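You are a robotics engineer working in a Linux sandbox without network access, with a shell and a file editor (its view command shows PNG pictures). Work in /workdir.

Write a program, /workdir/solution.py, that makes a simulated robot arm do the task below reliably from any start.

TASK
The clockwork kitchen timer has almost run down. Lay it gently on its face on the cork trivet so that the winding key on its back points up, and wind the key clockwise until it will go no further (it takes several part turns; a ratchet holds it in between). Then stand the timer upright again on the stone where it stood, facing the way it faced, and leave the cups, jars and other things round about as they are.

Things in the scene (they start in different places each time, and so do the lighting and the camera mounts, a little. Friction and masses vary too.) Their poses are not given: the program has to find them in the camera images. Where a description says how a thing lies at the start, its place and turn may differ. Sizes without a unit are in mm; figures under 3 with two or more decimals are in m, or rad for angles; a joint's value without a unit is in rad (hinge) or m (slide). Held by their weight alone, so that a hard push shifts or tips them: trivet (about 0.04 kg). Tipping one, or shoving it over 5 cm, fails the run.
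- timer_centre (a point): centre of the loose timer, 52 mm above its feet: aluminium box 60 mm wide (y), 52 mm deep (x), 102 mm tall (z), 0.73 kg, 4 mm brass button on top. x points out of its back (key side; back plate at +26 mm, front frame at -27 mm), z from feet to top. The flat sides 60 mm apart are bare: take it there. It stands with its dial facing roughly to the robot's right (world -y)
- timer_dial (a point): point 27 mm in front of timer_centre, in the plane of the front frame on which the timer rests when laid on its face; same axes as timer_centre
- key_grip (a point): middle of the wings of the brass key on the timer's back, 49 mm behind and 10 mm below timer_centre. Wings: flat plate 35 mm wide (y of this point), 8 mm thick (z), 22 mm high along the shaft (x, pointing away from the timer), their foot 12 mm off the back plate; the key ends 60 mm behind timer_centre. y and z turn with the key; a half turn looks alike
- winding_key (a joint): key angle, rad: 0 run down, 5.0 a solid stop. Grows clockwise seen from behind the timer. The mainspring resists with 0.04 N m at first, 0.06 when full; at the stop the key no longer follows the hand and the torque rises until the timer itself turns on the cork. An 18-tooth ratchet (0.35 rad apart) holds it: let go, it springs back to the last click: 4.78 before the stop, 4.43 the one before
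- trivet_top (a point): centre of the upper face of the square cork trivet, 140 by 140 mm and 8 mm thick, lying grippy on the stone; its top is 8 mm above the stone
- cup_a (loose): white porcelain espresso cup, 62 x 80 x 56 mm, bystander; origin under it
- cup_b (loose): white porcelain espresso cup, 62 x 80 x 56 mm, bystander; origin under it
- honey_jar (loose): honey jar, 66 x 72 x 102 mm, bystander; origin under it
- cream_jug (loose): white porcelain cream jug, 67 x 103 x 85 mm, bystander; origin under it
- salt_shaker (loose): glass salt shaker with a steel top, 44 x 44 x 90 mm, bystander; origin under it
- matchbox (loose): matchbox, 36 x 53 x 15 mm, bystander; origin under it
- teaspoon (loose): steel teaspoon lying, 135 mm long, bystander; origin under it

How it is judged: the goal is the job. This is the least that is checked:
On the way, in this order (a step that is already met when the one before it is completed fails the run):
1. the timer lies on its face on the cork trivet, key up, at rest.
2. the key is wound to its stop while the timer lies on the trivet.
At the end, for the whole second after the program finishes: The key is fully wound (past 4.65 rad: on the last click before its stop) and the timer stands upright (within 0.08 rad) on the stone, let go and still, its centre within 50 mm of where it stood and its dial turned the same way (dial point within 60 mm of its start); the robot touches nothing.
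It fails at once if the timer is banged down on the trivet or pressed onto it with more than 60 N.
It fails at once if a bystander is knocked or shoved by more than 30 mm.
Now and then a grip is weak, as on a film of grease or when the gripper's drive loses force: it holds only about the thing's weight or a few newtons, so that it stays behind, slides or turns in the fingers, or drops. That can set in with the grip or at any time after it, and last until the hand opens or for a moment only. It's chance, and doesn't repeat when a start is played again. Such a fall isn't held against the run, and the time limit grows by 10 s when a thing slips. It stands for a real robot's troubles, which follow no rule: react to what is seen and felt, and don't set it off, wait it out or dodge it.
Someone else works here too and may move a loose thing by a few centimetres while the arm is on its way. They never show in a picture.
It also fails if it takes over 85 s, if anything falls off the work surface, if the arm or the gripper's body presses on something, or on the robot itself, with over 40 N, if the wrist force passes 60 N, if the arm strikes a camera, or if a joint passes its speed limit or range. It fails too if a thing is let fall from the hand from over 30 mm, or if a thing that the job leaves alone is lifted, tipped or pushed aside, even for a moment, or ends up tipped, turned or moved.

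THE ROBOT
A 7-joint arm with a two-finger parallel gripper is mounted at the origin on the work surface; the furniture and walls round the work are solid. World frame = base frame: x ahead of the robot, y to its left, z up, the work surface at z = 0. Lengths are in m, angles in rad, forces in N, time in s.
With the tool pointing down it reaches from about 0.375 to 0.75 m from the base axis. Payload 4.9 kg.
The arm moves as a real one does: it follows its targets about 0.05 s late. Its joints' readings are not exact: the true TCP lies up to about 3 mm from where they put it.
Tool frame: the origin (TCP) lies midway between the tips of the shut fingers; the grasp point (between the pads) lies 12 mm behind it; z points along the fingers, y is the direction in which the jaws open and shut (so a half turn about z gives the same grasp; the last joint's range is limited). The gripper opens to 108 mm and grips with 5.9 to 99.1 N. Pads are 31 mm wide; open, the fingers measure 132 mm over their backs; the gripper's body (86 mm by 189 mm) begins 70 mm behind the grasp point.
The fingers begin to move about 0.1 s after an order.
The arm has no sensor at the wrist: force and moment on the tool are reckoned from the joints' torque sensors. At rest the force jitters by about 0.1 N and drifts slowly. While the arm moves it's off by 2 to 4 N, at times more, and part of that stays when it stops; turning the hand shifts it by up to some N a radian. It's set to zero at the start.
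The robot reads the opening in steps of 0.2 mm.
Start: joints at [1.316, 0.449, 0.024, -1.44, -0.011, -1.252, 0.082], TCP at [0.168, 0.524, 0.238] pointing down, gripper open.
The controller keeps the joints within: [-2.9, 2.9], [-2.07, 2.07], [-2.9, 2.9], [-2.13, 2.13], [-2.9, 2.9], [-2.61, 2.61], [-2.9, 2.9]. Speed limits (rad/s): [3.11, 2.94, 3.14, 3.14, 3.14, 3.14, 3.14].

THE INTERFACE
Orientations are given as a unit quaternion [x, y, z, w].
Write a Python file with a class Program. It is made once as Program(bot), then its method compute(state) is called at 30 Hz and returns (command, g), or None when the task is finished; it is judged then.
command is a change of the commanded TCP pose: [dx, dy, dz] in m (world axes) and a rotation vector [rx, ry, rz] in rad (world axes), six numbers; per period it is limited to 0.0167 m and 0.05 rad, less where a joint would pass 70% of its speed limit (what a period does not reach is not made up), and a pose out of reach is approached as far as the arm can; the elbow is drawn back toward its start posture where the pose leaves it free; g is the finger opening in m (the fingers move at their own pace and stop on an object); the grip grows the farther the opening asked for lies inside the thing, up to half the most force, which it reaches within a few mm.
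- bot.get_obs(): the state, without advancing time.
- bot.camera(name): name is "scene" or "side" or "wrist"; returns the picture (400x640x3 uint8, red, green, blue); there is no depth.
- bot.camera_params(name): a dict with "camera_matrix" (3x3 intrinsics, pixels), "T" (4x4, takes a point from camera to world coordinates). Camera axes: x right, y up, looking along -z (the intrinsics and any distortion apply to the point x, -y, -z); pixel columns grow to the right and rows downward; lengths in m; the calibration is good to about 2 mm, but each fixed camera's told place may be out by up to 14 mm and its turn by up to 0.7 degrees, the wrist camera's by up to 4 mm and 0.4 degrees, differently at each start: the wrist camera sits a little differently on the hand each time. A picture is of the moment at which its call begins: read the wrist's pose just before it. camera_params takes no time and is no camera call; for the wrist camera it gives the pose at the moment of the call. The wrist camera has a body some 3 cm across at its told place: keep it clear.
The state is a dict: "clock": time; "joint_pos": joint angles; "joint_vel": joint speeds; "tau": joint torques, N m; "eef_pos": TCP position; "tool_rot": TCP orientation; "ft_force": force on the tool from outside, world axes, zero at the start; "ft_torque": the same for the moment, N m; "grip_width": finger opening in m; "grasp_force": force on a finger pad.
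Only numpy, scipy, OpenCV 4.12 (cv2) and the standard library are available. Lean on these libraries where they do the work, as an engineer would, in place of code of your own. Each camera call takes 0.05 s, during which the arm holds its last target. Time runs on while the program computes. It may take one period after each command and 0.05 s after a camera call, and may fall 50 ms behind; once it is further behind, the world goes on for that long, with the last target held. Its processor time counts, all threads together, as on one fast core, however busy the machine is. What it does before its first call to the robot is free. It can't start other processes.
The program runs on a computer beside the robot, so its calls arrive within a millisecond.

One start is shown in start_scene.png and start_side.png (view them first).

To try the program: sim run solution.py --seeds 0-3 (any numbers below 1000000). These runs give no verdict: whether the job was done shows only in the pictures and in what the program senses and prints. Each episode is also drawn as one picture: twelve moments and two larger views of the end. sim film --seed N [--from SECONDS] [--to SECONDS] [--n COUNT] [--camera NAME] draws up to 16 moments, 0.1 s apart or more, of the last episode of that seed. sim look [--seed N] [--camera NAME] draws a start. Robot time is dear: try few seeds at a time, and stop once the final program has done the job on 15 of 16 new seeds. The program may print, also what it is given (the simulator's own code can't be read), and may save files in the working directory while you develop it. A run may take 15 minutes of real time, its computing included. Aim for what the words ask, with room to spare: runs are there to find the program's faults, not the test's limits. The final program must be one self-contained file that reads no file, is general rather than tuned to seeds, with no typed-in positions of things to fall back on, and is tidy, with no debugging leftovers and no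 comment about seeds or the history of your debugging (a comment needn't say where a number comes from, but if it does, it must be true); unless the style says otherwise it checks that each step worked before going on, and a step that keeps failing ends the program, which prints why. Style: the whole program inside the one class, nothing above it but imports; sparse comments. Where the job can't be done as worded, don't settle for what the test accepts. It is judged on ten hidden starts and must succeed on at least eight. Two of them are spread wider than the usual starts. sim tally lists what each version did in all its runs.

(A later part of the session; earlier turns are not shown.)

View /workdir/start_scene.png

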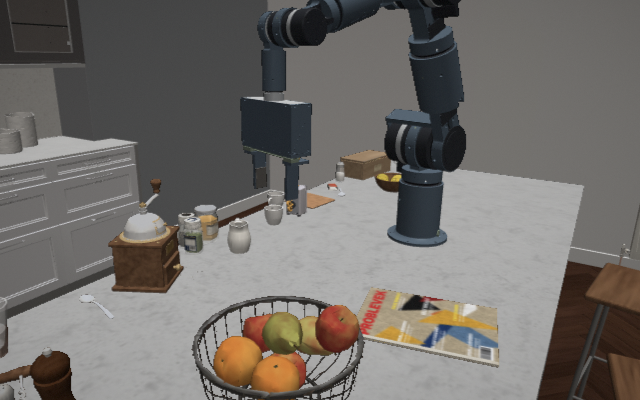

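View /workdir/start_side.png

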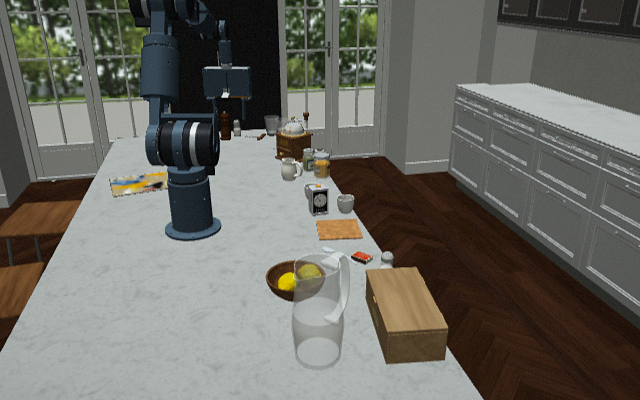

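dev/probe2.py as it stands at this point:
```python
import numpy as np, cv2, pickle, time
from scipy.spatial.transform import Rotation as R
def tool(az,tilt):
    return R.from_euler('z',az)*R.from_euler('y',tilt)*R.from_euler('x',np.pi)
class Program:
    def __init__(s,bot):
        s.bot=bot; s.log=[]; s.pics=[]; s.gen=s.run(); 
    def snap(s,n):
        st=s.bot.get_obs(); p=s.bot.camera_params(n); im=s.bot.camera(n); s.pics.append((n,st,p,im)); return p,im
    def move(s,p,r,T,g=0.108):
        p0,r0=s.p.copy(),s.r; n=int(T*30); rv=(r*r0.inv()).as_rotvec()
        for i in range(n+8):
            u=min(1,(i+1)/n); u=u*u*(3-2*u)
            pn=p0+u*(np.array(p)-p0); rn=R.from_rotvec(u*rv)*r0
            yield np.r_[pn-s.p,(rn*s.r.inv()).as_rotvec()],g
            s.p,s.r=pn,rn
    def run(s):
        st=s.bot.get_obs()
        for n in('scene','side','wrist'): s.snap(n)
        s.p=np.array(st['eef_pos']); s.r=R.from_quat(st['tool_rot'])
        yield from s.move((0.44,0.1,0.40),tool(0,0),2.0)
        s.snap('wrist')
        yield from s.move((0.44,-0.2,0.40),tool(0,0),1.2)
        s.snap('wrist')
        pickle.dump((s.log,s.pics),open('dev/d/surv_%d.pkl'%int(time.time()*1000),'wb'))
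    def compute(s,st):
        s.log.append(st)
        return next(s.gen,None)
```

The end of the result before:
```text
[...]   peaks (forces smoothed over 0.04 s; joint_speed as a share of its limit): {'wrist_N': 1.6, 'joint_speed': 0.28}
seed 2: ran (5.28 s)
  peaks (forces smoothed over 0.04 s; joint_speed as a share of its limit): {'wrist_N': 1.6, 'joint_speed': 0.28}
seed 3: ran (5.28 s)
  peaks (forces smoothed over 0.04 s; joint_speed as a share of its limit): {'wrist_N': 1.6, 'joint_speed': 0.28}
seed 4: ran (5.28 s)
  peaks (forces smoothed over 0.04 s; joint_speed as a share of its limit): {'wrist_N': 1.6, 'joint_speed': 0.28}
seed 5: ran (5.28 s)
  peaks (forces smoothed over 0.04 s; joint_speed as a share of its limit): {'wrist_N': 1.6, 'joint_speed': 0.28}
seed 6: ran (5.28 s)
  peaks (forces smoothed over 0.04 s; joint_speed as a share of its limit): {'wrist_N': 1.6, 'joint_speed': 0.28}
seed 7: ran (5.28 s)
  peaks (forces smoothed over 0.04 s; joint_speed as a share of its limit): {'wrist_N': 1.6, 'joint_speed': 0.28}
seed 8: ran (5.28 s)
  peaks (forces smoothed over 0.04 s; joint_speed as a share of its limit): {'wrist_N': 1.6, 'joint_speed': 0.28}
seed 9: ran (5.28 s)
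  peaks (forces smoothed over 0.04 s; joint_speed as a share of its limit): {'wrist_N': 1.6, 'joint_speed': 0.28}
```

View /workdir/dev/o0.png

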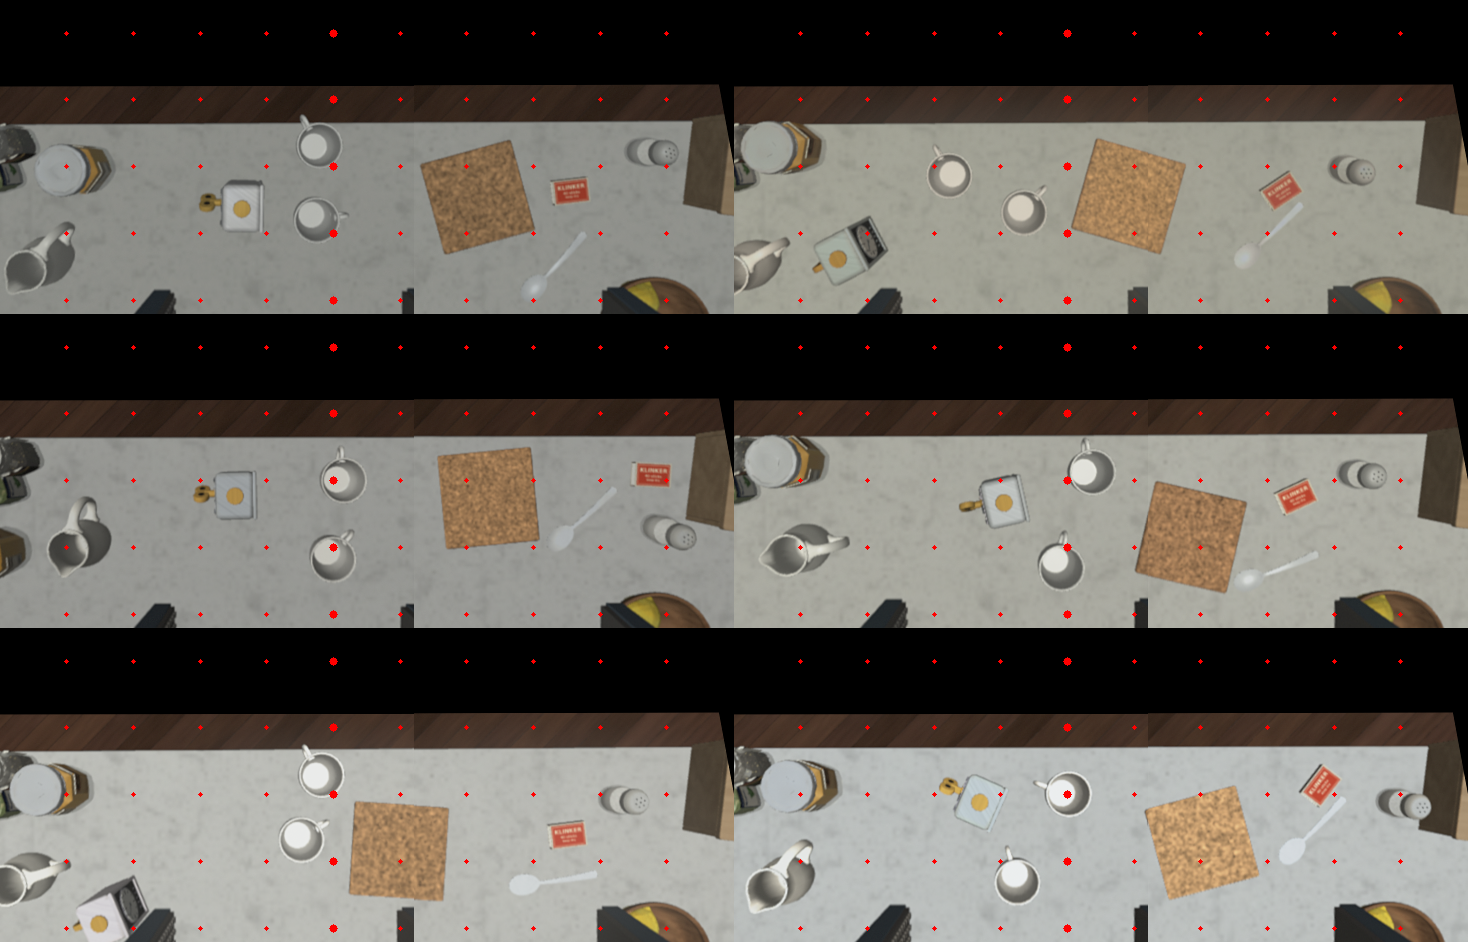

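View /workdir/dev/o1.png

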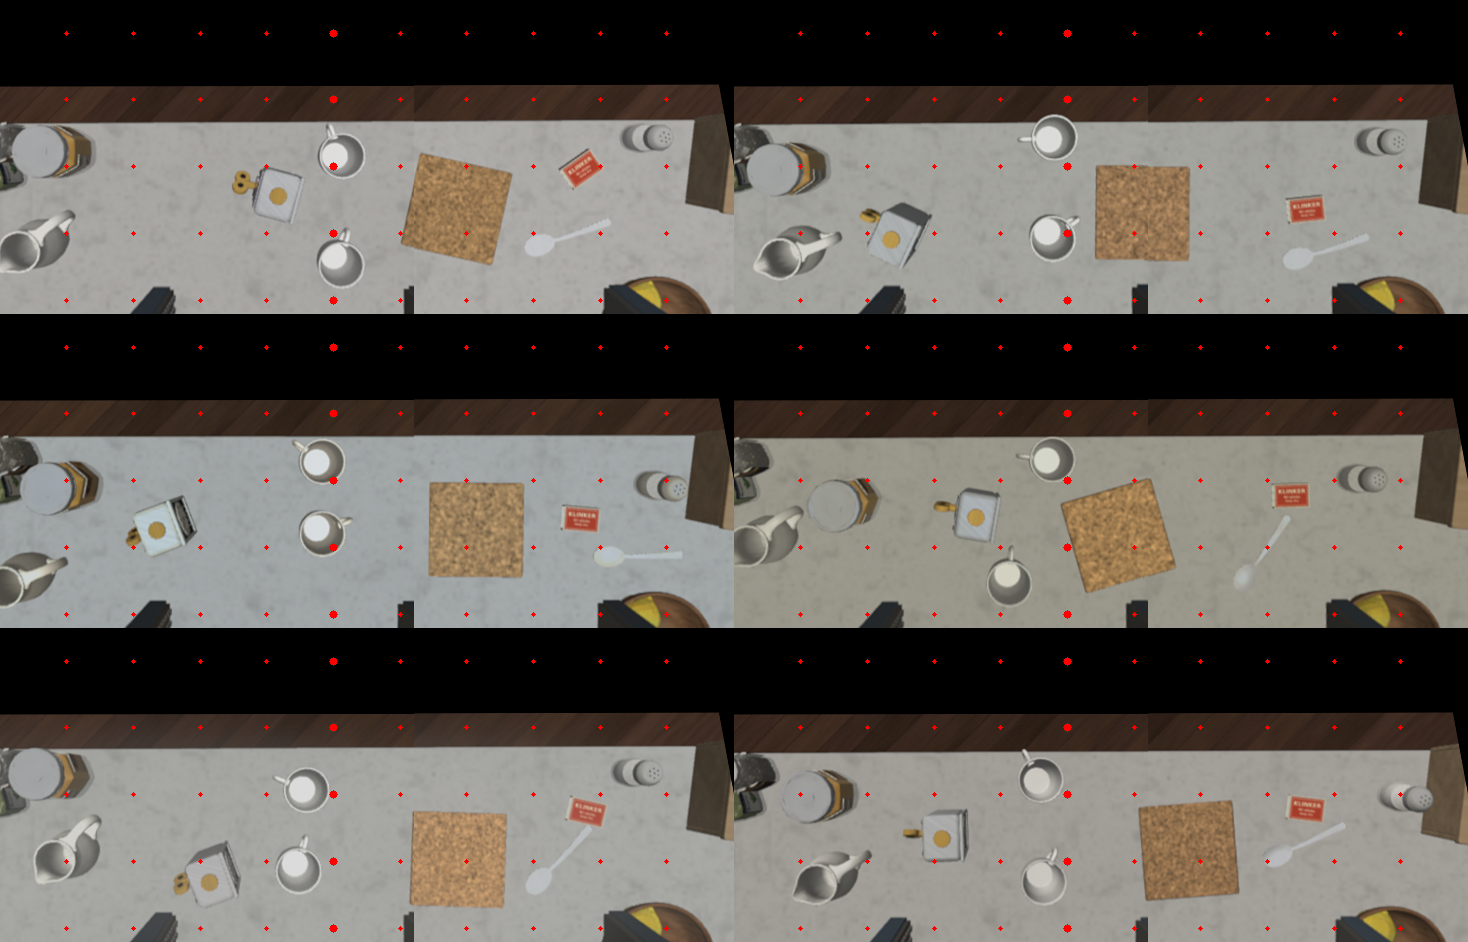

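```bash
cd /workdir; python3 - <<'E'
s=open('dev/probe2.py').read()
a=s.index("        yield from s.move((0.44,0.1"); b=s.index("        pickle.dump")
s=s[:a]+'''        c=np.array([0.44,0.135,0.06])
        for az,t,d,T in [(np.pi/2,0,0.11,2),(np.pi/2,0.7,0.10,1.2),(np.pi/2,0.7,0.0,1.2),(np.pi/2,0.7,0.12,1.0),(0,0.3,0.12,2),(-np.pi/2,0.6,0.12,2),(-2.3,0.2,0.12,1.5)]:
            r=tool(az,t)
            yield from s.move(c-r.apply([0,0,d]),r,T)
            s.snap('wrist'); print(s.bot.get_obs()['joint_pos'].round(2))
        for g in (0.05,0.0):
            yield from s.move(s.p,s.r,0.7,g); s.snap('wrist')
'''+s[b:].replace('surv_','close_')
open('dev/probe3.py','w').write(s)
E
sim run dev/probe3.py --seeds 0
cat > dev/v3.py <<'E'
import pickle,glob,cv2,numpy as np,sys
from scipy.optimize import least_squares
from scipy.spatial.transform import Rotation as R
log,pics=pickle.load(open(sorted(glob.glob('dev/d/close*'))[-1],'rb'))
ims=[p[3] for p in pics[3:]]
cv2.imwrite('dev/o.png',np.vstack([np.hstack(ims[i:i+3]) for i in (0,3,6)])[...,::-1])
def fk(q,L):
    p=np.array([0,0,L[0]]);r=R.from_euler('z',q[0])*R.from_euler('y',q[1]);p=p+r.apply([L[4],0,L[1]])
    r=r*R.from_euler('z',q[2])*R.from_euler('y',-q[3]);p=p+r.apply([L[5],0,L[2]])
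    r=r*R.from_euler('z',q[4])*R.from_euler('y',-q[5])*R.from_euler('z',q[6]);p=p+r.apply([0,0,L[3]]);return p,r
S=log[::10]
o=least_squares(lambda L:np.concatenate([fk(s['joint_pos'],L)[0]-s['eef_pos'] for s in S]),[.3,.4,.4,.3,0,0]);print(o.x,abs(o.fun).max())
for s in S[::8]: print((fk(s['joint_pos'],o.x)[1].inv()*R.from_quat(s['tool_rot'])).as_rotvec().round(3))
for s in log[-48::3]: print(round(s['clock'],2),s['grip_width'],s['ft_force'].round(2),s['ft_torque'].round(3))
E
python3 dev/v3.py
```

View /workdir/dev/o.png

```text
seed 0: ran (16.6 s)
  peaks (forces smoothed over 0.04 s; joint_speed as a share of its limit): {'wrist_N': 1.12, 'joint_speed': 0.48}
  printed:
    [ 0.49  0.37 -0.14 -1.78  0.06 -0.99 -1.24]
    [ 0.92  0.8  -0.16 -1.46 -0.37 -1.41 -0.63]
    [ 0.87  0.86 -0.19 -1.65 -0.4  -1.16 -0.6 ]
    [ 0.92  0.79 -0.13 -1.42 -0.37 -1.47 -0.63]
    [ 0.4   0.66 -0.18 -1.35  0.18 -1.44  0.19]
    [-0.1   0.49 -0.17 -1.78  0.72 -1.18  0.92]
    [ 0.57  0.29 -0.36 -1.92  0.3  -0.81  2.34]
seed 0 drawn, picture: /workdir/pics/film_14_0.png
1 run
[ 0.31542143  0.49281657  0.46371504  0.36424939 -0.10837678  0.04052676] 0.04215535990159047
[-0.    -0.    -3.142]
[-0.    -0.     3.142]
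[-0.    -0.    -3.142]
[0.    0.    3.142]
[-0.     0.     3.142]
[0.    0.    3.142]
13.63 0.078029 [ -5.05 -11.77  -1.49] [-2.189  1.111 -0.636]
13.73 0.064841 [ -4.97 -11.75  -1.45] [-2.208  1.104 -0.638]
13.83 0.053065999999999995 [ -5.09 -11.77  -1.49] [-2.203  1.106 -0.648]
13.93 0.050397 [ -5.01 -11.67  -1.41] [-2.203  1.116 -0.634]
14.03 0.050082999999999996 [ -5.07 -11.67  -1.43] [-2.185  1.115 -0.65 ]
14.13 0.050082999999999996 [ -5.02 -11.71  -1.54] [-2.176  1.123 -0.645]
14.23 0.049926 [ -5.07 -11.74  -1.41] [-2.195  1.119 -0.634]
14.38 0.049926 [ -5.09 -11.86  -1.51] [-2.212  1.127 -0.648]
14.48 0.041919 [ -5.07 -11.86  -1.49] [-2.217  1.106 -0.652]
14.58 0.029202 [ -5.08 -11.83  -1.54] [-2.224  1.128 -0.651]
14.68 0.016170999999999998 [ -5.11 -11.84  -1.59] [-2.216  1.121 -0.65 ]
14.78 0.003611 [ -5.12 -11.87  -1.54] [-2.226  1.122 -0.658]
14.88 0.00047099999999999996 [ -5.15 -11.88  -1.64] [-2.237  1.109 -0.654]
14.98 0.00047099999999999996 [ -5.11 -11.88  -1.6 ] [-2.226  1.128 -0.648]
15.08 0.00047099999999999996 [ -5.14 -11.83  -1.54] [-2.22   1.128 -0.658]
15.18 0.00047099999999999996 [ -5.16 -11.87  -1.51] [-2.23   1.129 -0.654]
```

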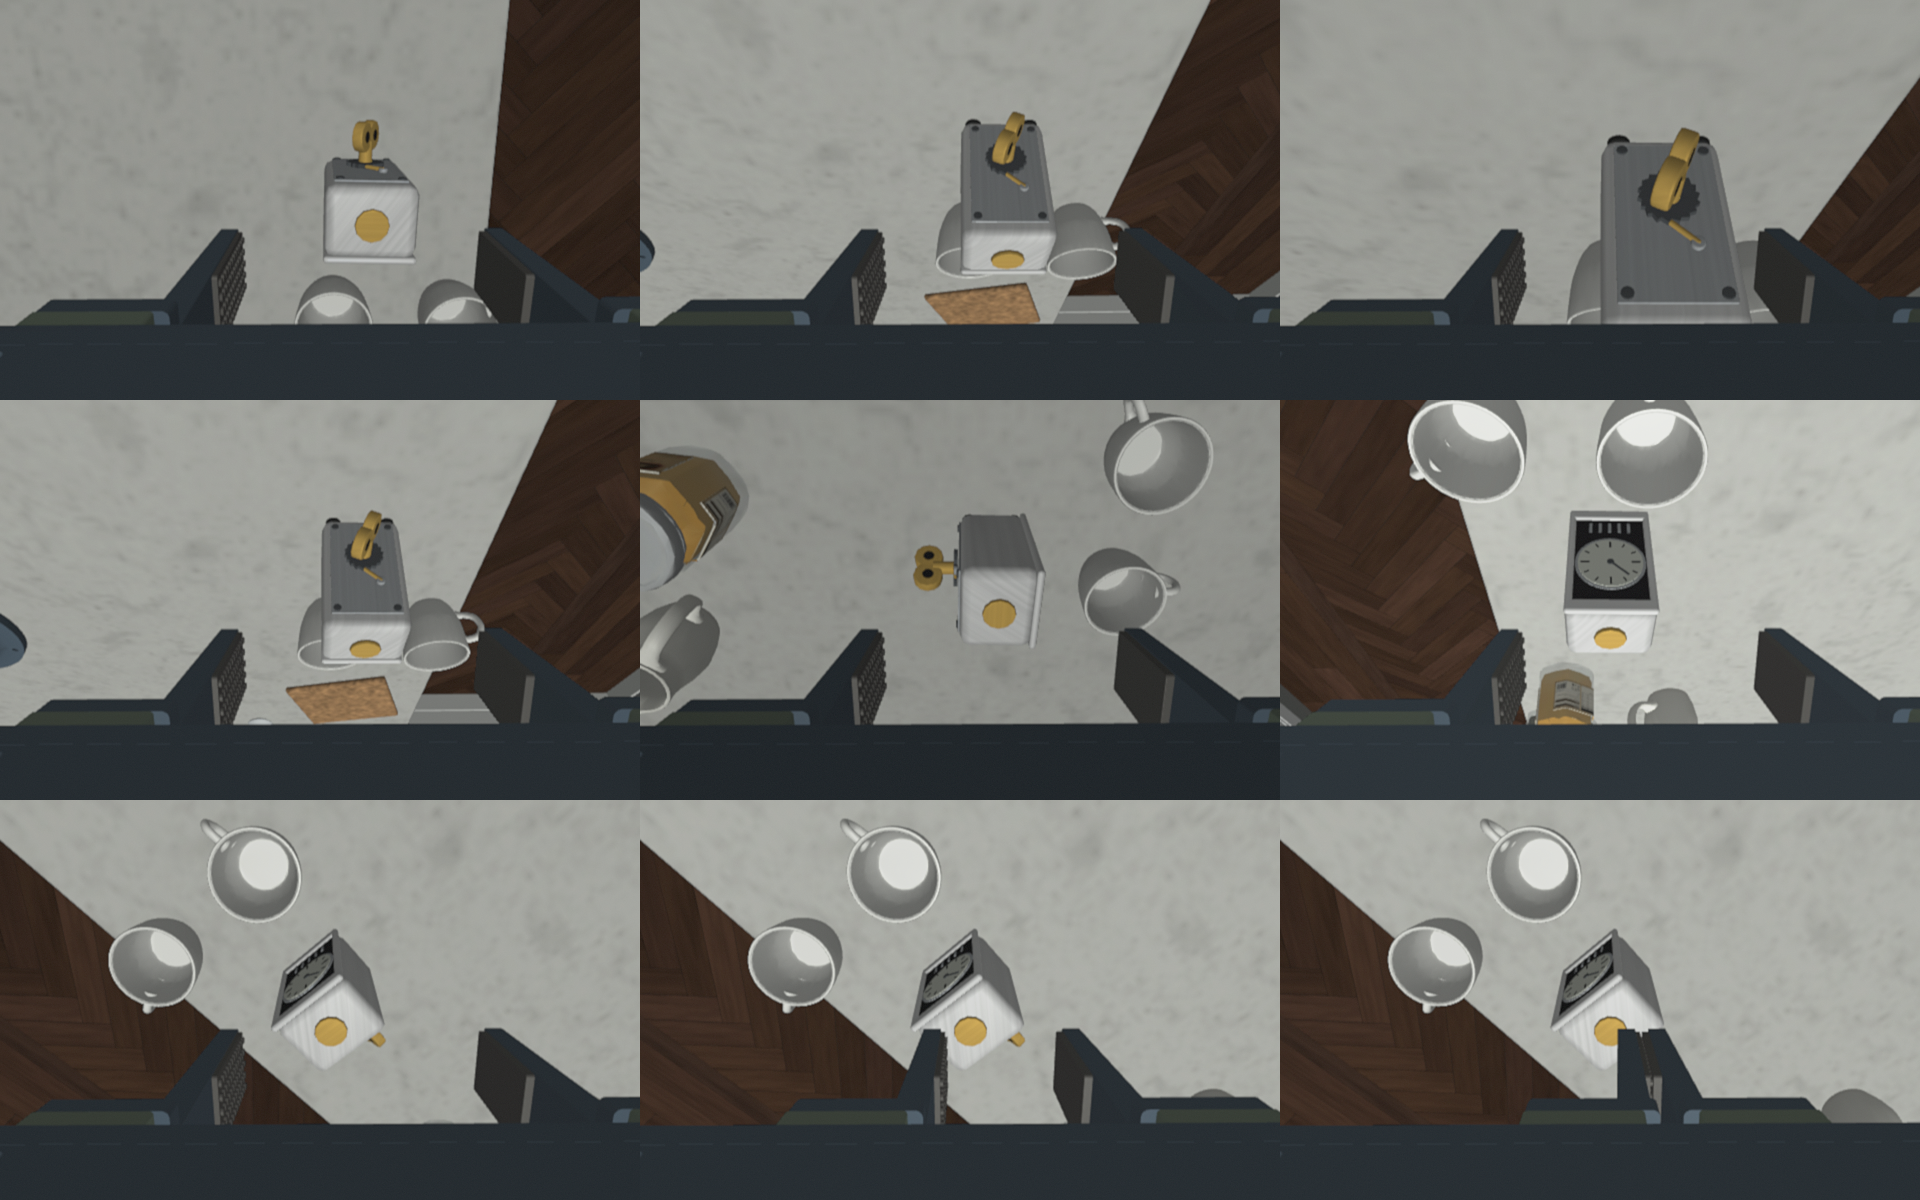

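```bash
cd /workdir; cat > dev/v4.py <<'E'
import pickle,glob,cv2,numpy as np,sys
from scipy.optimize import least_squares
from scipy.spatial.transform import Rotation as R
np.set_printoptions(precision=4,suppress=True,linewidth=160)
log,pics=pickle.load(open(sorted(glob.glob('dev/d/close*'))[-1],'rb'))
ims=[p[3] for p in pics[3:]]
cr=[(2,260,110),(0,260,80),(4,240,80),(5,220,70),(1,260,90),(6,220,90)]
t=[cv2.resize(ims[i][y:y+220,x:x+220],None,fx=3,fy=3,interpolation=cv2.INTER_CUBIC) for i,x,y in cr]
cv2.imwrite('dev/o.png',np.vstack([np.hstack(t[:3]),np.hstack(t[3:])])[...,::-1])
def rots(q):
    r=R.identity();o=[np.eye(3)]
    for a,s,v in zip('zyzyzyz',[1,1,1,-1,1,-1,1],q): r=r*R.from_euler(a,s*v);o.append(r.as_matrix())
    return np.hstack(o)
S=log[::3]+pickle.load(open(sorted(glob.glob('dev/d/surv*'))[-1],'rb'))[0][::3]
A=np.vstack([rots(s['joint_pos']) for s in S]);b=np.concatenate([s['eef_pos'] for s in S])
x=np.linalg.lstsq(A,b,rcond=1e-6)[0];print(x.reshape(-1,3),abs(A@x-b).max())
for s in log[::12]: print(round(s['clock'],2),s['joint_pos'][4:].round(2),s['ft_force'].round(2),s['ft_torque'].round(3),s['tau'][4:].round(3))
E
python3 dev/v4.py
```

View /workdir/dev/o.png

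```text
[[ 0.     -0.      0.1465]
 [-0.      0.0416  0.1465]
 [ 0.      0.0416  0.2301]
 [-0.     -0.0363  0.2301]
 [-0.     -0.0363  0.1825]
 [ 0.     -0.0252  0.1824]
 [-0.     -0.0252  0.177 ]
 [-0.     -0.      0.177 ]] 1.5543122344752192e-15
0.0 [-0.01 -1.25  0.08] [0. 0. 0.] [-0.004 -0.003 -0.006] [-0.866 -0.003  0.044]
0.55 [-0.   -1.21 -0.01] [-1.61  0.11 -1.07] [-0.031  0.204  0.038] [-0.527  0.517 -0.103]
0.95 [ 0.02 -1.12 -0.29] [-1.18 -0.01 -0.43] [0.018 0.159 0.028] [-0.516  0.415 -0.092]
1.35 [ 0.04 -1.04 -0.7 ] [-2.55 -0.27 -0.09] [-0.066  0.449  0.078] [-0.497  0.908 -0.076]
1.75 [ 0.06 -1.   -1.07] [-1.38  1.39 -2.65] [ 0.227  0.166 -0.05 ] [-0.649  0.446 -0.098]
2.15 [ 0.06 -0.99 -1.24] [-2.19  1.31 -3.38] [ 0.234  0.259 -0.057] [-1.16   0.73  -0.092]
2.6 [ 0.05 -0.99 -1.22] [-2.68  0.57 -2.78] [ 0.156  0.32  -0.051] [-2.475  0.019  0.089]
3.0 [-0.16 -1.08 -0.93] [-2.02  0.24 -2.77] [ 0.522  0.188 -0.098] [-2.567 -0.859  0.109]
3.4 [-0.32 -1.31 -0.69] [-3.95 -1.09 -3.9 ] [ 0.865  0.404 -0.274] [-3.561 -1.256  0.128]
3.8 [-0.37 -1.41 -0.63] [-4.17 -1.58 -5.69] [ 1.203  0.307 -0.353] [-4.133 -2.089  0.045]
4.25 [-0.37 -1.39 -0.63] [-2.55 -0.84 -4.53] [ 1.207  0.125 -0.202] [-3.589 -1.493  0.024]
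4.65 [-0.38 -1.28 -0.61] [-3.96 -1.96 -5.21] [ 1.094  0.324 -0.316] [-3.827 -1.252  0.016]
5.05 [-0.4  -1.17 -0.6 ] [-3.49 -1.73 -5.76] [ 1.198  0.228 -0.278] [-3.577 -1.731  0.003]
5.45 [-0.4  -1.16 -0.6 ] [-4.17 -2.3  -4.77] [ 1.034  0.361 -0.307] [-3.526 -1.351  0.083]
5.9 [-0.39 -1.25 -0.61] [-2.87 -2.62 -5.51] [ 1.075  0.154 -0.186] [-2.069 -2.276 -0.166]
6.3 [-0.38 -1.42 -0.62] [-2.49 -0.81 -5.82] [ 1.333  0.04  -0.2  ] [-2.41  -2.392 -0.272]
6.7 [-0.37 -1.47 -0.63] [-2.47 -1.28 -4.95] [ 1.194  0.096 -0.199] [-2.498 -2.407 -0.034]
7.15 [-0.34 -1.49 -0.59] [-3.38 -0.35 -4.14] [ 1.16   0.188 -0.284] [-2.386 -2.171  0.099]
7.55 [-0.21 -1.55 -0.42] [ 1.1   0.09 -4.89] [ 1.013 -0.759  0.062] [-1.231 -2.979  0.002]
7.95 [-0.03 -1.57 -0.19] [ 2.42 -1.81 -4.16] [ 0.213 -1.118  0.155] [-0.118 -1.963 -0.1  ]
8.35 [ 0.13 -1.51  0.03] [ 3.08 -5.3  -1.71] [-0.741 -1.089  0.196] [ 1.422 -1.555 -0.065]
8.75 [ 0.2  -1.45  0.16] [ 4.2  -5.38 -2.81] [-1.004 -1.22   0.023] [ 1.697 -2.026 -0.134]
9.2 [ 0.18 -1.44  0.19] [ 3.88 -5.82 -2.19] [-1.104 -1.133  0.056] [ 0.82  -1.638 -0.126]
9.6 [ 0.24 -1.44  0.3 ] [ 4.11 -7.24 -2.65] [-1.477 -1.174  0.018] [ 2.723 -1.851 -0.241]
10.0 [ 0.38 -1.41  0.49] [  2.86 -10.59  -2.64] [-2.292 -0.895 -0.045] [ 4.06  -1.882 -0.4  ]
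10.4 [ 0.56 -1.33  0.69] [  2.08 -10.18  -3.43] [-2.478 -0.565 -0.313] [ 3.886 -2.635 -0.422]
10.8 [ 0.69 -1.24  0.84] [ -0.57 -11.38  -3.22] [-2.695  0.074 -0.373] [ 4.15  -2.848 -0.425]
11.2 [ 0.74 -1.18  0.91] [ -1.63 -11.36  -5.42] [-2.94   0.501 -0.409] [ 3.089 -2.958 -0.539]
11.65 [ 0.72 -1.15  0.95] [ -1.88 -11.78  -5.06] [-2.929  0.536 -0.384] [ 3.381 -2.552 -0.453]
12.05 [ 0.67 -1.01  1.26] [ -2.03 -13.06  -5.5 ] [-3.02   0.728 -0.614] [ 3.162 -2.    -0.529]
12.45 [ 0.5  -0.85  1.83] [ -5.25 -11.6   -3.08] [-2.408  1.206 -0.583] [ 2.11   0.881 -0.513]
12.85 [ 0.32 -0.81  2.29] [ -4.42 -10.78  -1.85] [-2.07   1.006 -0.603] [ 1.274  2.019 -0.349]
13.3 [ 0.3  -0.81  2.34] [ -4.54 -11.94  -1.69] [-2.226  1.032 -0.674] [ 1.12   2.357 -0.336]
13.7 [ 0.29 -0.81  2.35] [ -5.02 -11.77  -1.51] [-2.201  1.127 -0.655] [ 1.152  2.56  -0.336]
14.1 [ 0.28 -0.81  2.35] [ -5.1  -11.7   -1.45] [-2.189  1.111 -0.639] [ 1.114  2.606 -0.474]
14.55 [ 0.28 -0.81  2.36] [ -5.16 -11.87  -1.39] [-2.217  1.119 -0.636] [ 1.102  2.718 -0.466]
14.95 [ 0.27 -0.81  2.36] [ -5.11 -11.9   -1.57] [-2.219  1.109 -0.652] [ 1.115  2.654 -0.41 ]
```

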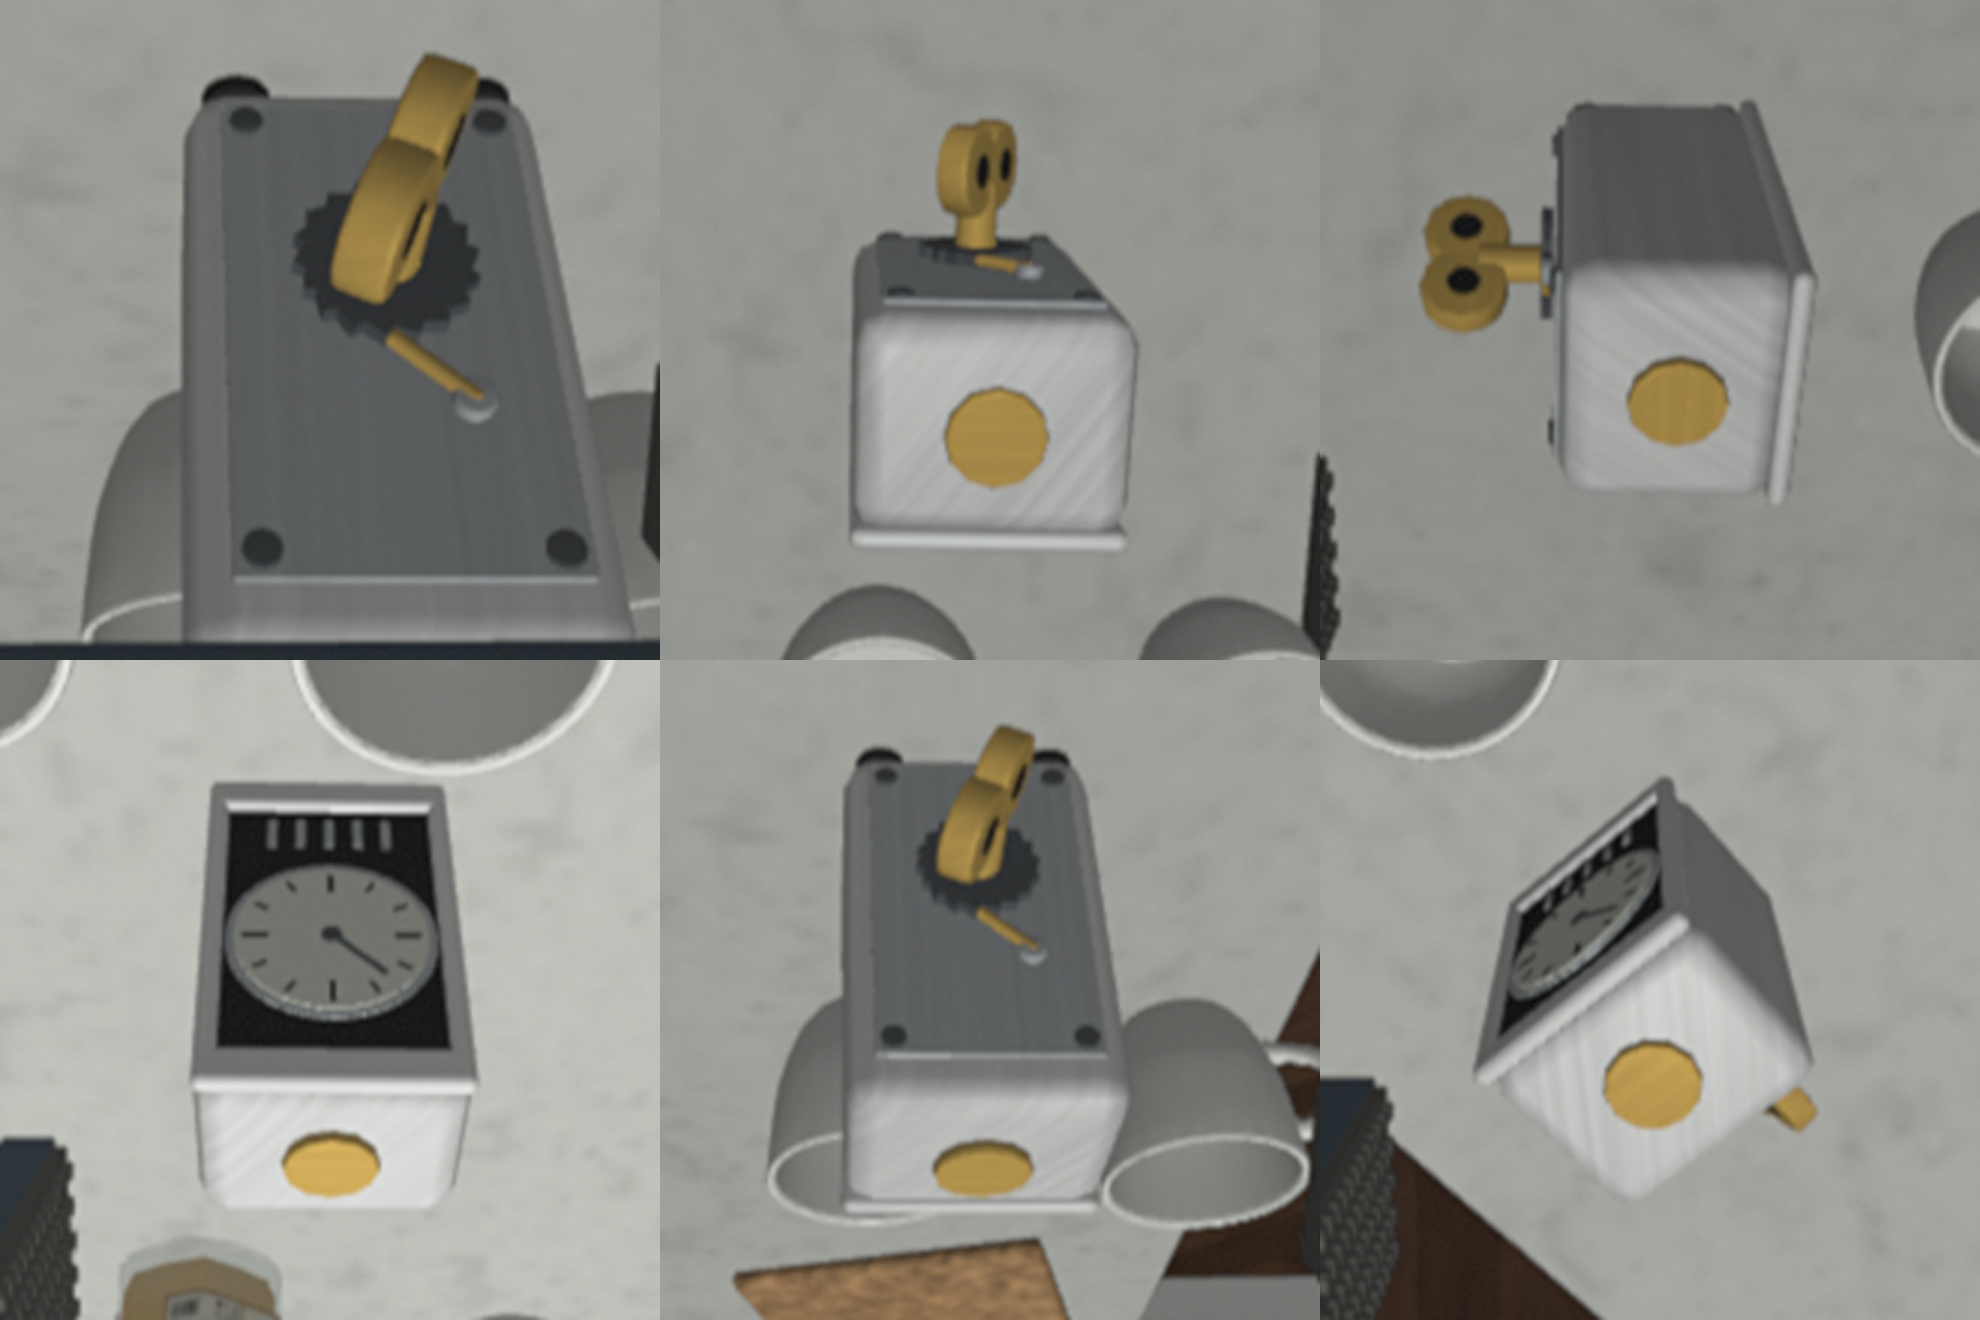

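```bash
cd /workdir; cat > dev/v5.py <<'E'
import pickle,glob,cv2,numpy as np,sys
from scipy.optimize import least_squares
from scipy.spatial.transform import Rotation as R
np.set_printoptions(precision=4,suppress=True,linewidth=160)
def proj(p,P):
    T=p['T'];c=(np.array(P)-T[:3,3])@T[:3,:3]*[1,-1,-1];u=c@p['camera_matrix'].T;return u[...,:2]/u[...,2:]
out=[]
for f in sorted(glob.glob('dev/d/surv*')):
    log,pics=pickle.load(open(f,'rb'))
    n,st,p,im=pics[2]
    H=np.eye(4);H[:3,:3]=R.from_quat(st['tool_rot']).as_matrix();H[:3,3]=st['eef_pos']
    q=dict(p);q['T']=np.linalg.inv(H)@p['T']; w=st['grip_width']/2
    print(q['T'][:3,3],R.from_matrix(q['T'][:3,:3]).as_euler('xyz'),p['camera_matrix'][[0,0,1],[0,2,2]])
    uv=proj(q,[[.0155,-w,0],[.0155,w,0],[-.0155,-w,0],[-.0155,w,0],[.043,0,-.082]])
    a=cv2.resize(im,None,fx=4,fy=4,interpolation=cv2.INTER_CUBIC)
    for u in uv: cv2.circle(a,tuple(((u+.5)*4).astype(int)),3,(255,0,0),-1)
    out.append(np.hstack([a[800:1200,800:1060],a[800:1200,1840:2100]]))
cv2.imwrite('dev/o.png',np.vstack([np.hstack(out[i:i+3]) for i in (0,3,6,9)])[...,::-1])
# triangulate from close-ups
log,pics=pickle.load(open(sorted(glob.glob('dev/d/close*'))[-1],'rb'));V=pics[3:]
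cr={0:(2,260,110,0,0),1:(0,260,80,660,0),2:(4,240,80,1320,0),3:(5,220,70,0,660),4:(1,260,90,660,660),5:(6,220,90,1320,660)}
def tri(obs):
    O=[(V[cr[k][0]][2],np.array([(x-cr[k][3]+.5)/3-.5+cr[k][1],(y-cr[k][4]+.5)/3-.5+cr[k][2]])) for k,x,y in obs]
    o=least_squares(lambda P:np.concatenate([proj(p,P)-u for p,u in O]),[.44,.13,.05]);return o.x*1000,abs(o.fun).max()
for n,o in dict(button=[(1,996,438),(2,1678,403),(3,331,1168),(4,983,1172),(5,1652,1086)],
 s1=[(0,262,548),(4,893,1036),(1,901,293)],s2=[(0,566,549),(4,1087,1036),(1,1087,297)],s3=[(0,246,120),(4,885,776),(1,890,236)],s4=[(0,489,121),(4,1052,777),(1,1038,238)],
 f1=[(3,195,1080),(2,1808,272),(5,1680,920)],f2=[(3,475,1082),(2,1779,500),(5,1480,1076)],f3=[(3,214,786),(5,1514,906)],
 h1=[(2,1466,226),(1,1005,165)],h2=[(2,1463,280),(1,982,173)],
 d1=[(3,218,1047),(5,1497,1037)],dc=[(3,331,934),(5,1580,918)]).items(): print(n,tri(o))
E
python3 dev/v5.py
```

View /workdir/dev/o.png

```text
[ 0.0778 -0.0168 -0.1901] [ 2.8887 -0.0012  1.5703] [431.4136 325.4847 196.0435]
[ 0.0778 -0.0167 -0.1901] [ 2.8886 -0.0012  1.5704] [431.4136 325.4847 196.0435]
[ 0.0778 -0.0168 -0.1901] [ 2.8886 -0.0013  1.5704] [431.4136 325.4847 196.0435]
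[ 0.0778 -0.0168 -0.1901] [ 2.8886 -0.0012  1.5703] [431.4136 325.4847 196.0435]
[ 0.0778 -0.0167 -0.1901] [ 2.8887 -0.0012  1.5703] [431.4136 325.4847 196.0435]
[ 0.0778 -0.0167 -0.1901] [ 2.8888 -0.0012  1.5704] [431.4136 325.4847 196.0435]
[ 0.0778 -0.0168 -0.1901] [ 2.8887 -0.0012  1.5703] [431.4136 325.4847 196.0435]
[ 0.0778 -0.0168 -0.1901] [ 2.8887 -0.0012  1.5703] [431.4136 325.4847 196.0435]
[ 0.0778 -0.0168 -0.1901] [ 2.8886 -0.0012  1.5703] [431.4136 325.4847 196.0435]
[ 0.0778 -0.0168 -0.1901] [ 2.8887 -0.0012  1.5703] [431.4136 325.4847 196.0435]
[ 0.0778 -0.0168 -0.1901] [ 2.8886 -0.0013  1.5704] [431.4136 325.4847 196.0435]
[ 0.0778 -0.0167 -0.1901] [ 2.8887 -0.0012  1.5704] [431.4136 325.4847 196.0435]
button (array([452.5639, 130.3065, 105.6785]), np.float64(2.970633752797653))
s1 (array([431.6693, 156.0248,  87.3354]), np.float64(1.029685884326625))
s2 (array([471.9127, 155.2284,  87.0614]), np.float64(1.1808048417426278))
s3 (array([431.041 , 155.8633,  12.3724]), np.float64(0.9529720652150786))
s4 (array([471.3071, 155.4027,  12.2223]), np.float64(0.8777194977940894))
f1 (array([463.2425, 113.1405,  78.0971]), np.float64(34.8362241291905))
f2 (array([445.27  ,  99.3365, 121.0893]), np.float64(34.91647347711648))
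f3 (array([483.9734, 104.4905,   3.7815]), np.float64(0.1419999268783272))
h1 (array([459.6544, 179.5422,  37.8692]), np.float64(2.30374427910715))
h2 (array([452.5337, 179.3716,  53.3984]), np.float64(2.4553687813175884))
d1 (array([477.8394, 103.4889,  92.9642]), np.float64(0.9812781660926078))
dc (array([454.3372, 104.0182,  58.8394]), np.float64(0.1488574304135284))
```

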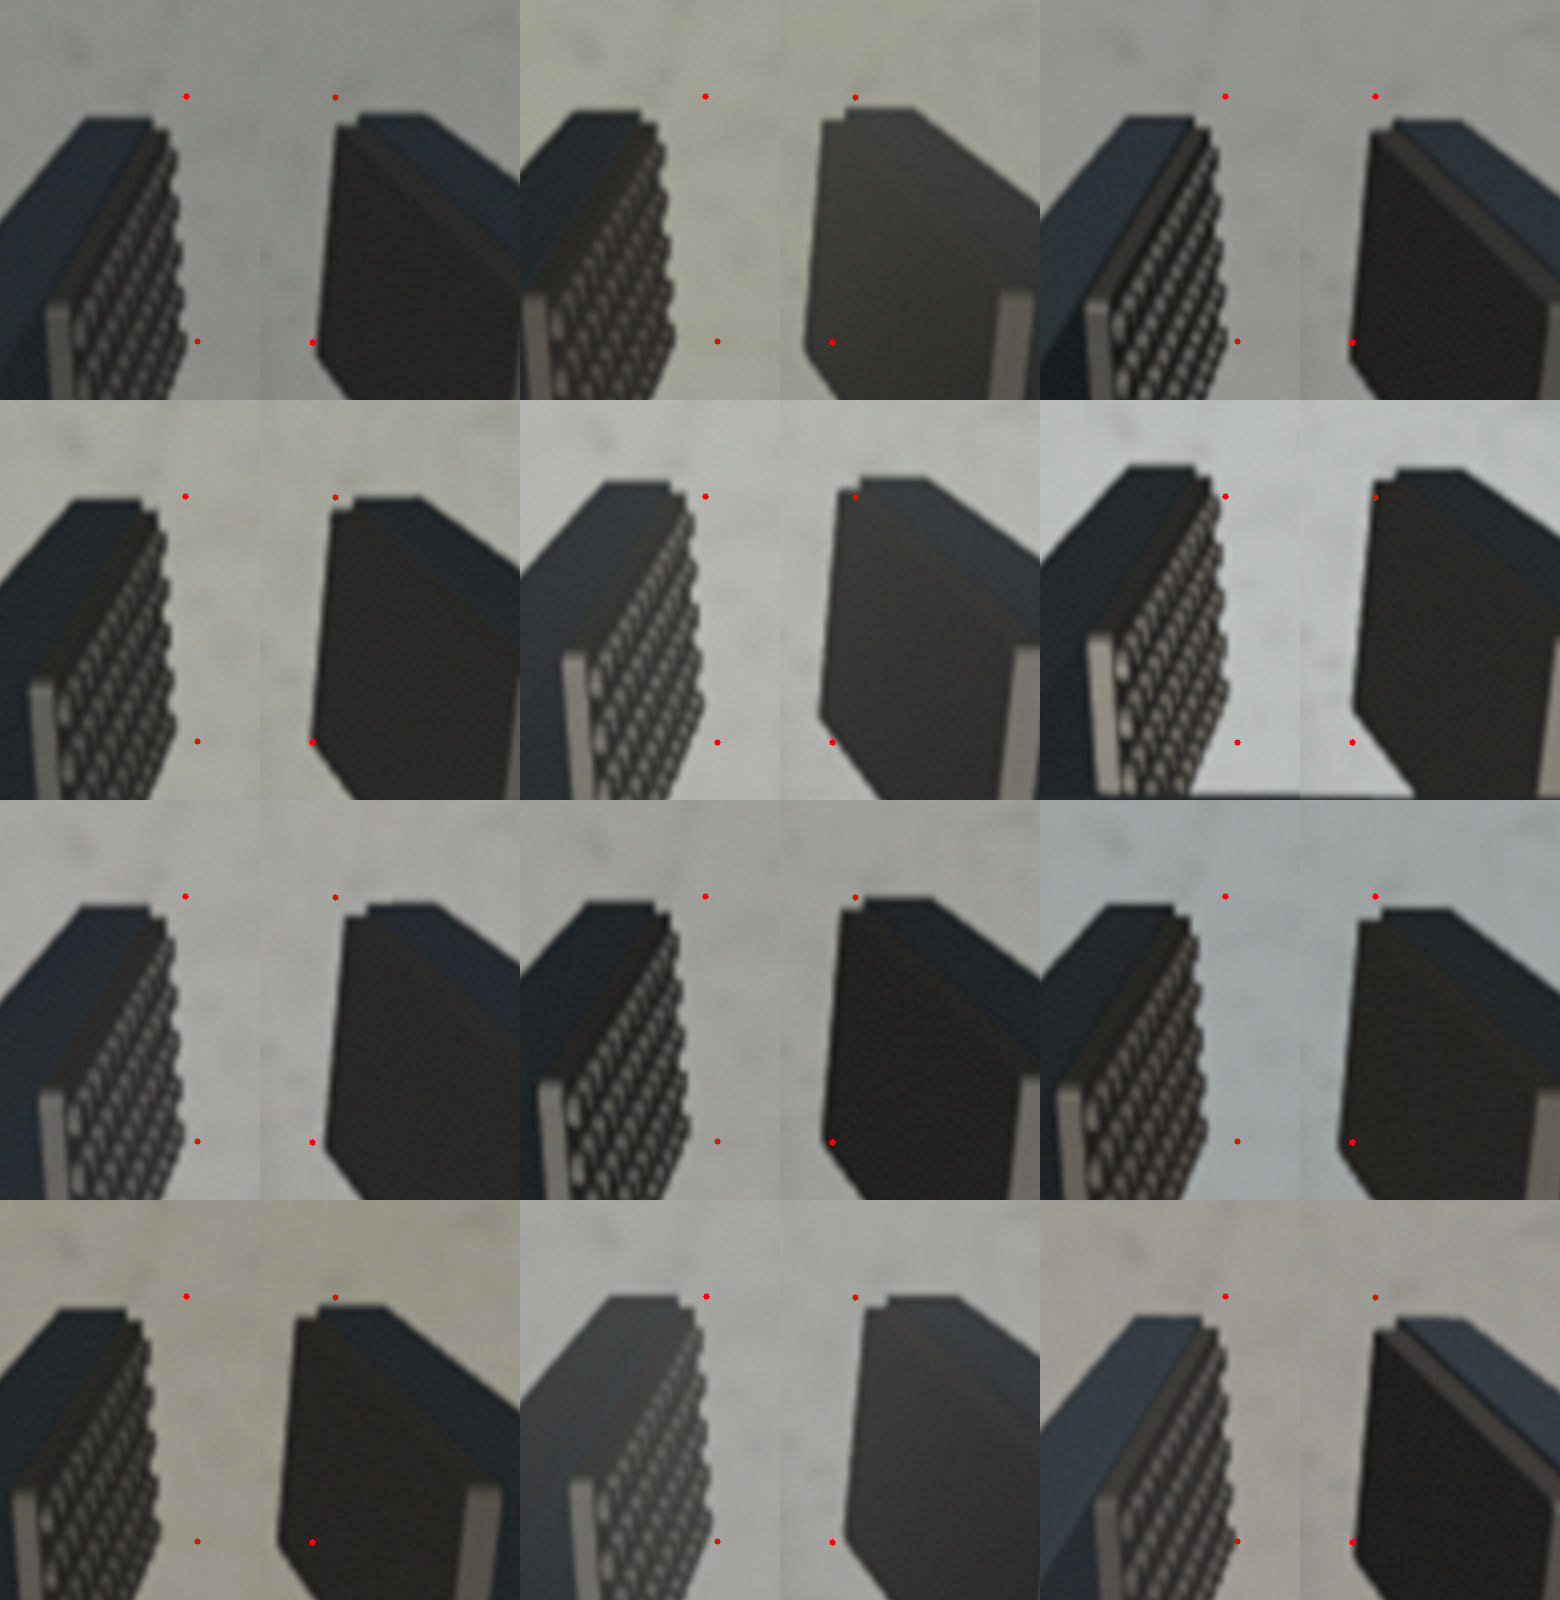

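```bash
cd /workdir; cat > dev/v6.py <<'E'
import pickle,glob,cv2,numpy as np,sys
from scipy.optimize import least_squares
from scipy.spatial.transform import Rotation as R
np.set_printoptions(precision=2,suppress=True,linewidth=160)
def proj(p,P):
    T=p['T'];c=(np.array(P)-T[:3,3])@T[:3,:3]*[1,-1,-1];u=c@p['camera_matrix'].T;return u[...,:2]/u[...,2:]
def HH(st):
    H=np.eye(4);H[:3,:3]=R.from_quat(st['tool_rot']).as_matrix();H[:3,3]=st['eef_pos'];return H
def calib(pics):
    n,st,p,im=pics[0]
    q=dict(p);q['T']=np.linalg.inv(HH(st))@p['T']; w=st['grip_width']/2
    g=np.max([cv2.cvtColor(x[3],cv2.COLOR_RGB2GRAY) for x in pics],0).astype('f4')
    d=[]
    for s in(-1,1):
        u=proj(q,[.0155,s*(w+.003),0])
        P=cv2.getRectSubPix(g,(41,41),tuple(u))[:,::s]
        P=cv2.resize(P,None,fx=5,fy=5,interpolation=cv2.INTER_LINEAR)
        m=P<(np.median(P[:15])+np.median(P[-25:,-60:]))/2
        top=np.argmax(m.sum(1)>40); col=np.argmax(m[top+6])
        d.append([s*(col-102.5)/5,(top-102.5)/5])
    return np.array(d)
D=[]
for f in sorted(glob.glob('dev/d/surv*')):
    log,pics=pickle.load(open(f,'rb')); d=calib(pics[2:]);print(d.ravel(),d.mean(0));D.append(d)
print(np.mean(D,0),np.std(D,0))
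log,pics=pickle.load(open(sorted(glob.glob('dev/d/close*'))[-1],'rb'));V=pics[3:]
d=calib(pics[2:10]).mean(0);print(d)
for n,st,p,im in V: p['T']=p['T'].copy();p['T'][:3,3]+=p['T'][:3,:3]@(np.array([-d[0],d[1],0])*.2/431)
cr={0:(2,260,110,0,0),1:(0,260,80,660,0),2:(4,240,80,1320,0),3:(5,220,70,0,660),4:(1,260,90,660,660),5:(6,220,90,1320,660)}
def tri(obs):
    O=[(V[cr[k][0]][2],np.array([(x-cr[k][3]+.5)/3-.5+cr[k][1],(y-cr[k][4]+.5)/3-.5+cr[k][2]])) for k,x,y in obs]
    o=least_squares(lambda P:np.concatenate([proj(p,P)-u for p,u in O]),[.44,.13,.05]);return o.x*1000,abs(o.fun).max()
for n,o in dict(button=[(1,996,438),(2,1678,403),(3,331,1168),(4,983,1172),(5,1652,1086)],
 s1=[(0,262,548),(4,893,1036),(1,901,293)],s2=[(0,566,549),(4,1087,1036),(1,1087,297),(2,1551,430)],s3=[(0,246,120),(4,885,776),(1,890,236)],s4=[(0,489,121),(4,1052,777),(1,1038,238),(2,1556,142)],
 f1=[(3,195,1080),(2,1779,500),(5,1480,1076)],f2=[(3,475,1082),(2,1808,272),(5,1680,920)],f3=[(3,214,786),(5,1514,906)],f4=[(3,442,788),(5,1665,780),(2,1748,103)],
 h1=[(2,1466,226),(1,1005,165)],h2=[(2,1463,280),(1,982,173)],
 d1=[(3,218,1047),(5,1497,1037)],d2=[(3,451,1049),(5,1661,908)],d3=[(3,230,815),(5,1520,915)],dc=[(3,331,934),(5,1580,918)]).items(): print(n,tri(o))
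E
python3 dev/v6.py
```

```text
[-1.7  5.3 -0.9  3.9] [-1.3  4.6]
[-9.7  3.5 -9.1  2.7] [-9.4  3.1]
[-1.3  4.9 -2.5  5.5] [-1.9  5.2]
[-4.5  0.5 -2.1 -0.1] [-3.3  0.2]
[-2.5 -3.9 -5.3 -5.1] [-3.9 -4.5]
[-1.1 -7.9 -1.3 -7.3] [-1.2 -7.6]
[-2.5  2.3  1.5  1.3] [-0.5  1.8]
[-6.3  1.3 -4.5  0.1] [-5.4  0.7]
[-6.5  1.9 -5.1  2.7] [-5.8  2.3]
[ -8.5   2.9 -10.9   2.1] [-9.7  2.5]
[-0.5 -0.3  1.3 -0.5] [ 0.4 -0.4]
[ 0.7  4.9 -1.5  5.1] [-0.4  5. ]
[[-3.7   1.28]
 [-3.37  0.87]] [[3.21 3.71]
 [3.64 3.68]]
[-1.3  4.7]
button (array([452.74, 130.44, 102.63]), np.float64(2.0389314725478016))
s1 (array([432.25, 157.92,  85.86]), np.float64(1.0284441975829282))
s2 (array([466.47, 163.05,  92.69]), np.float64(35.41059771457657))
s3 (array([431.62, 157.88,  11.29]), np.float64(0.9488465460762541))
s4 (array([472.19, 157.25,  10.57]), np.float64(2.133132520014044))
f1 (array([466.55, 100.68, 119.39]), np.float64(35.708080981021084))
f2 (array([436.99, 111.76,  72.41]), np.float64(38.30148560411763))
f3 (array([483.33, 104.13,   0.53]), np.float64(0.46494350943819995))
f4 (array([438.21, 114.11, -35.9 ]), np.float64(29.561442482298162))
h1 (array([460.37, 180.27,  33.7 ]), np.float64(0.9127138493307143))
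h2 (array([453.18, 180.11,  49.36]), np.float64(1.0052124038548413))
d1 (array([477.17, 103.14,  90.2 ]), np.float64(1.3333457984785753))
d2 (array([427.95, 103.78,  90.53]), np.float64(0.5918424457215394))
d3 (array([478.99, 103.93,  12.93]), np.float64(0.16887734194361315))
dc (array([453.51, 103.69,  55.86]), np.float64(0.21900676960200371))
```

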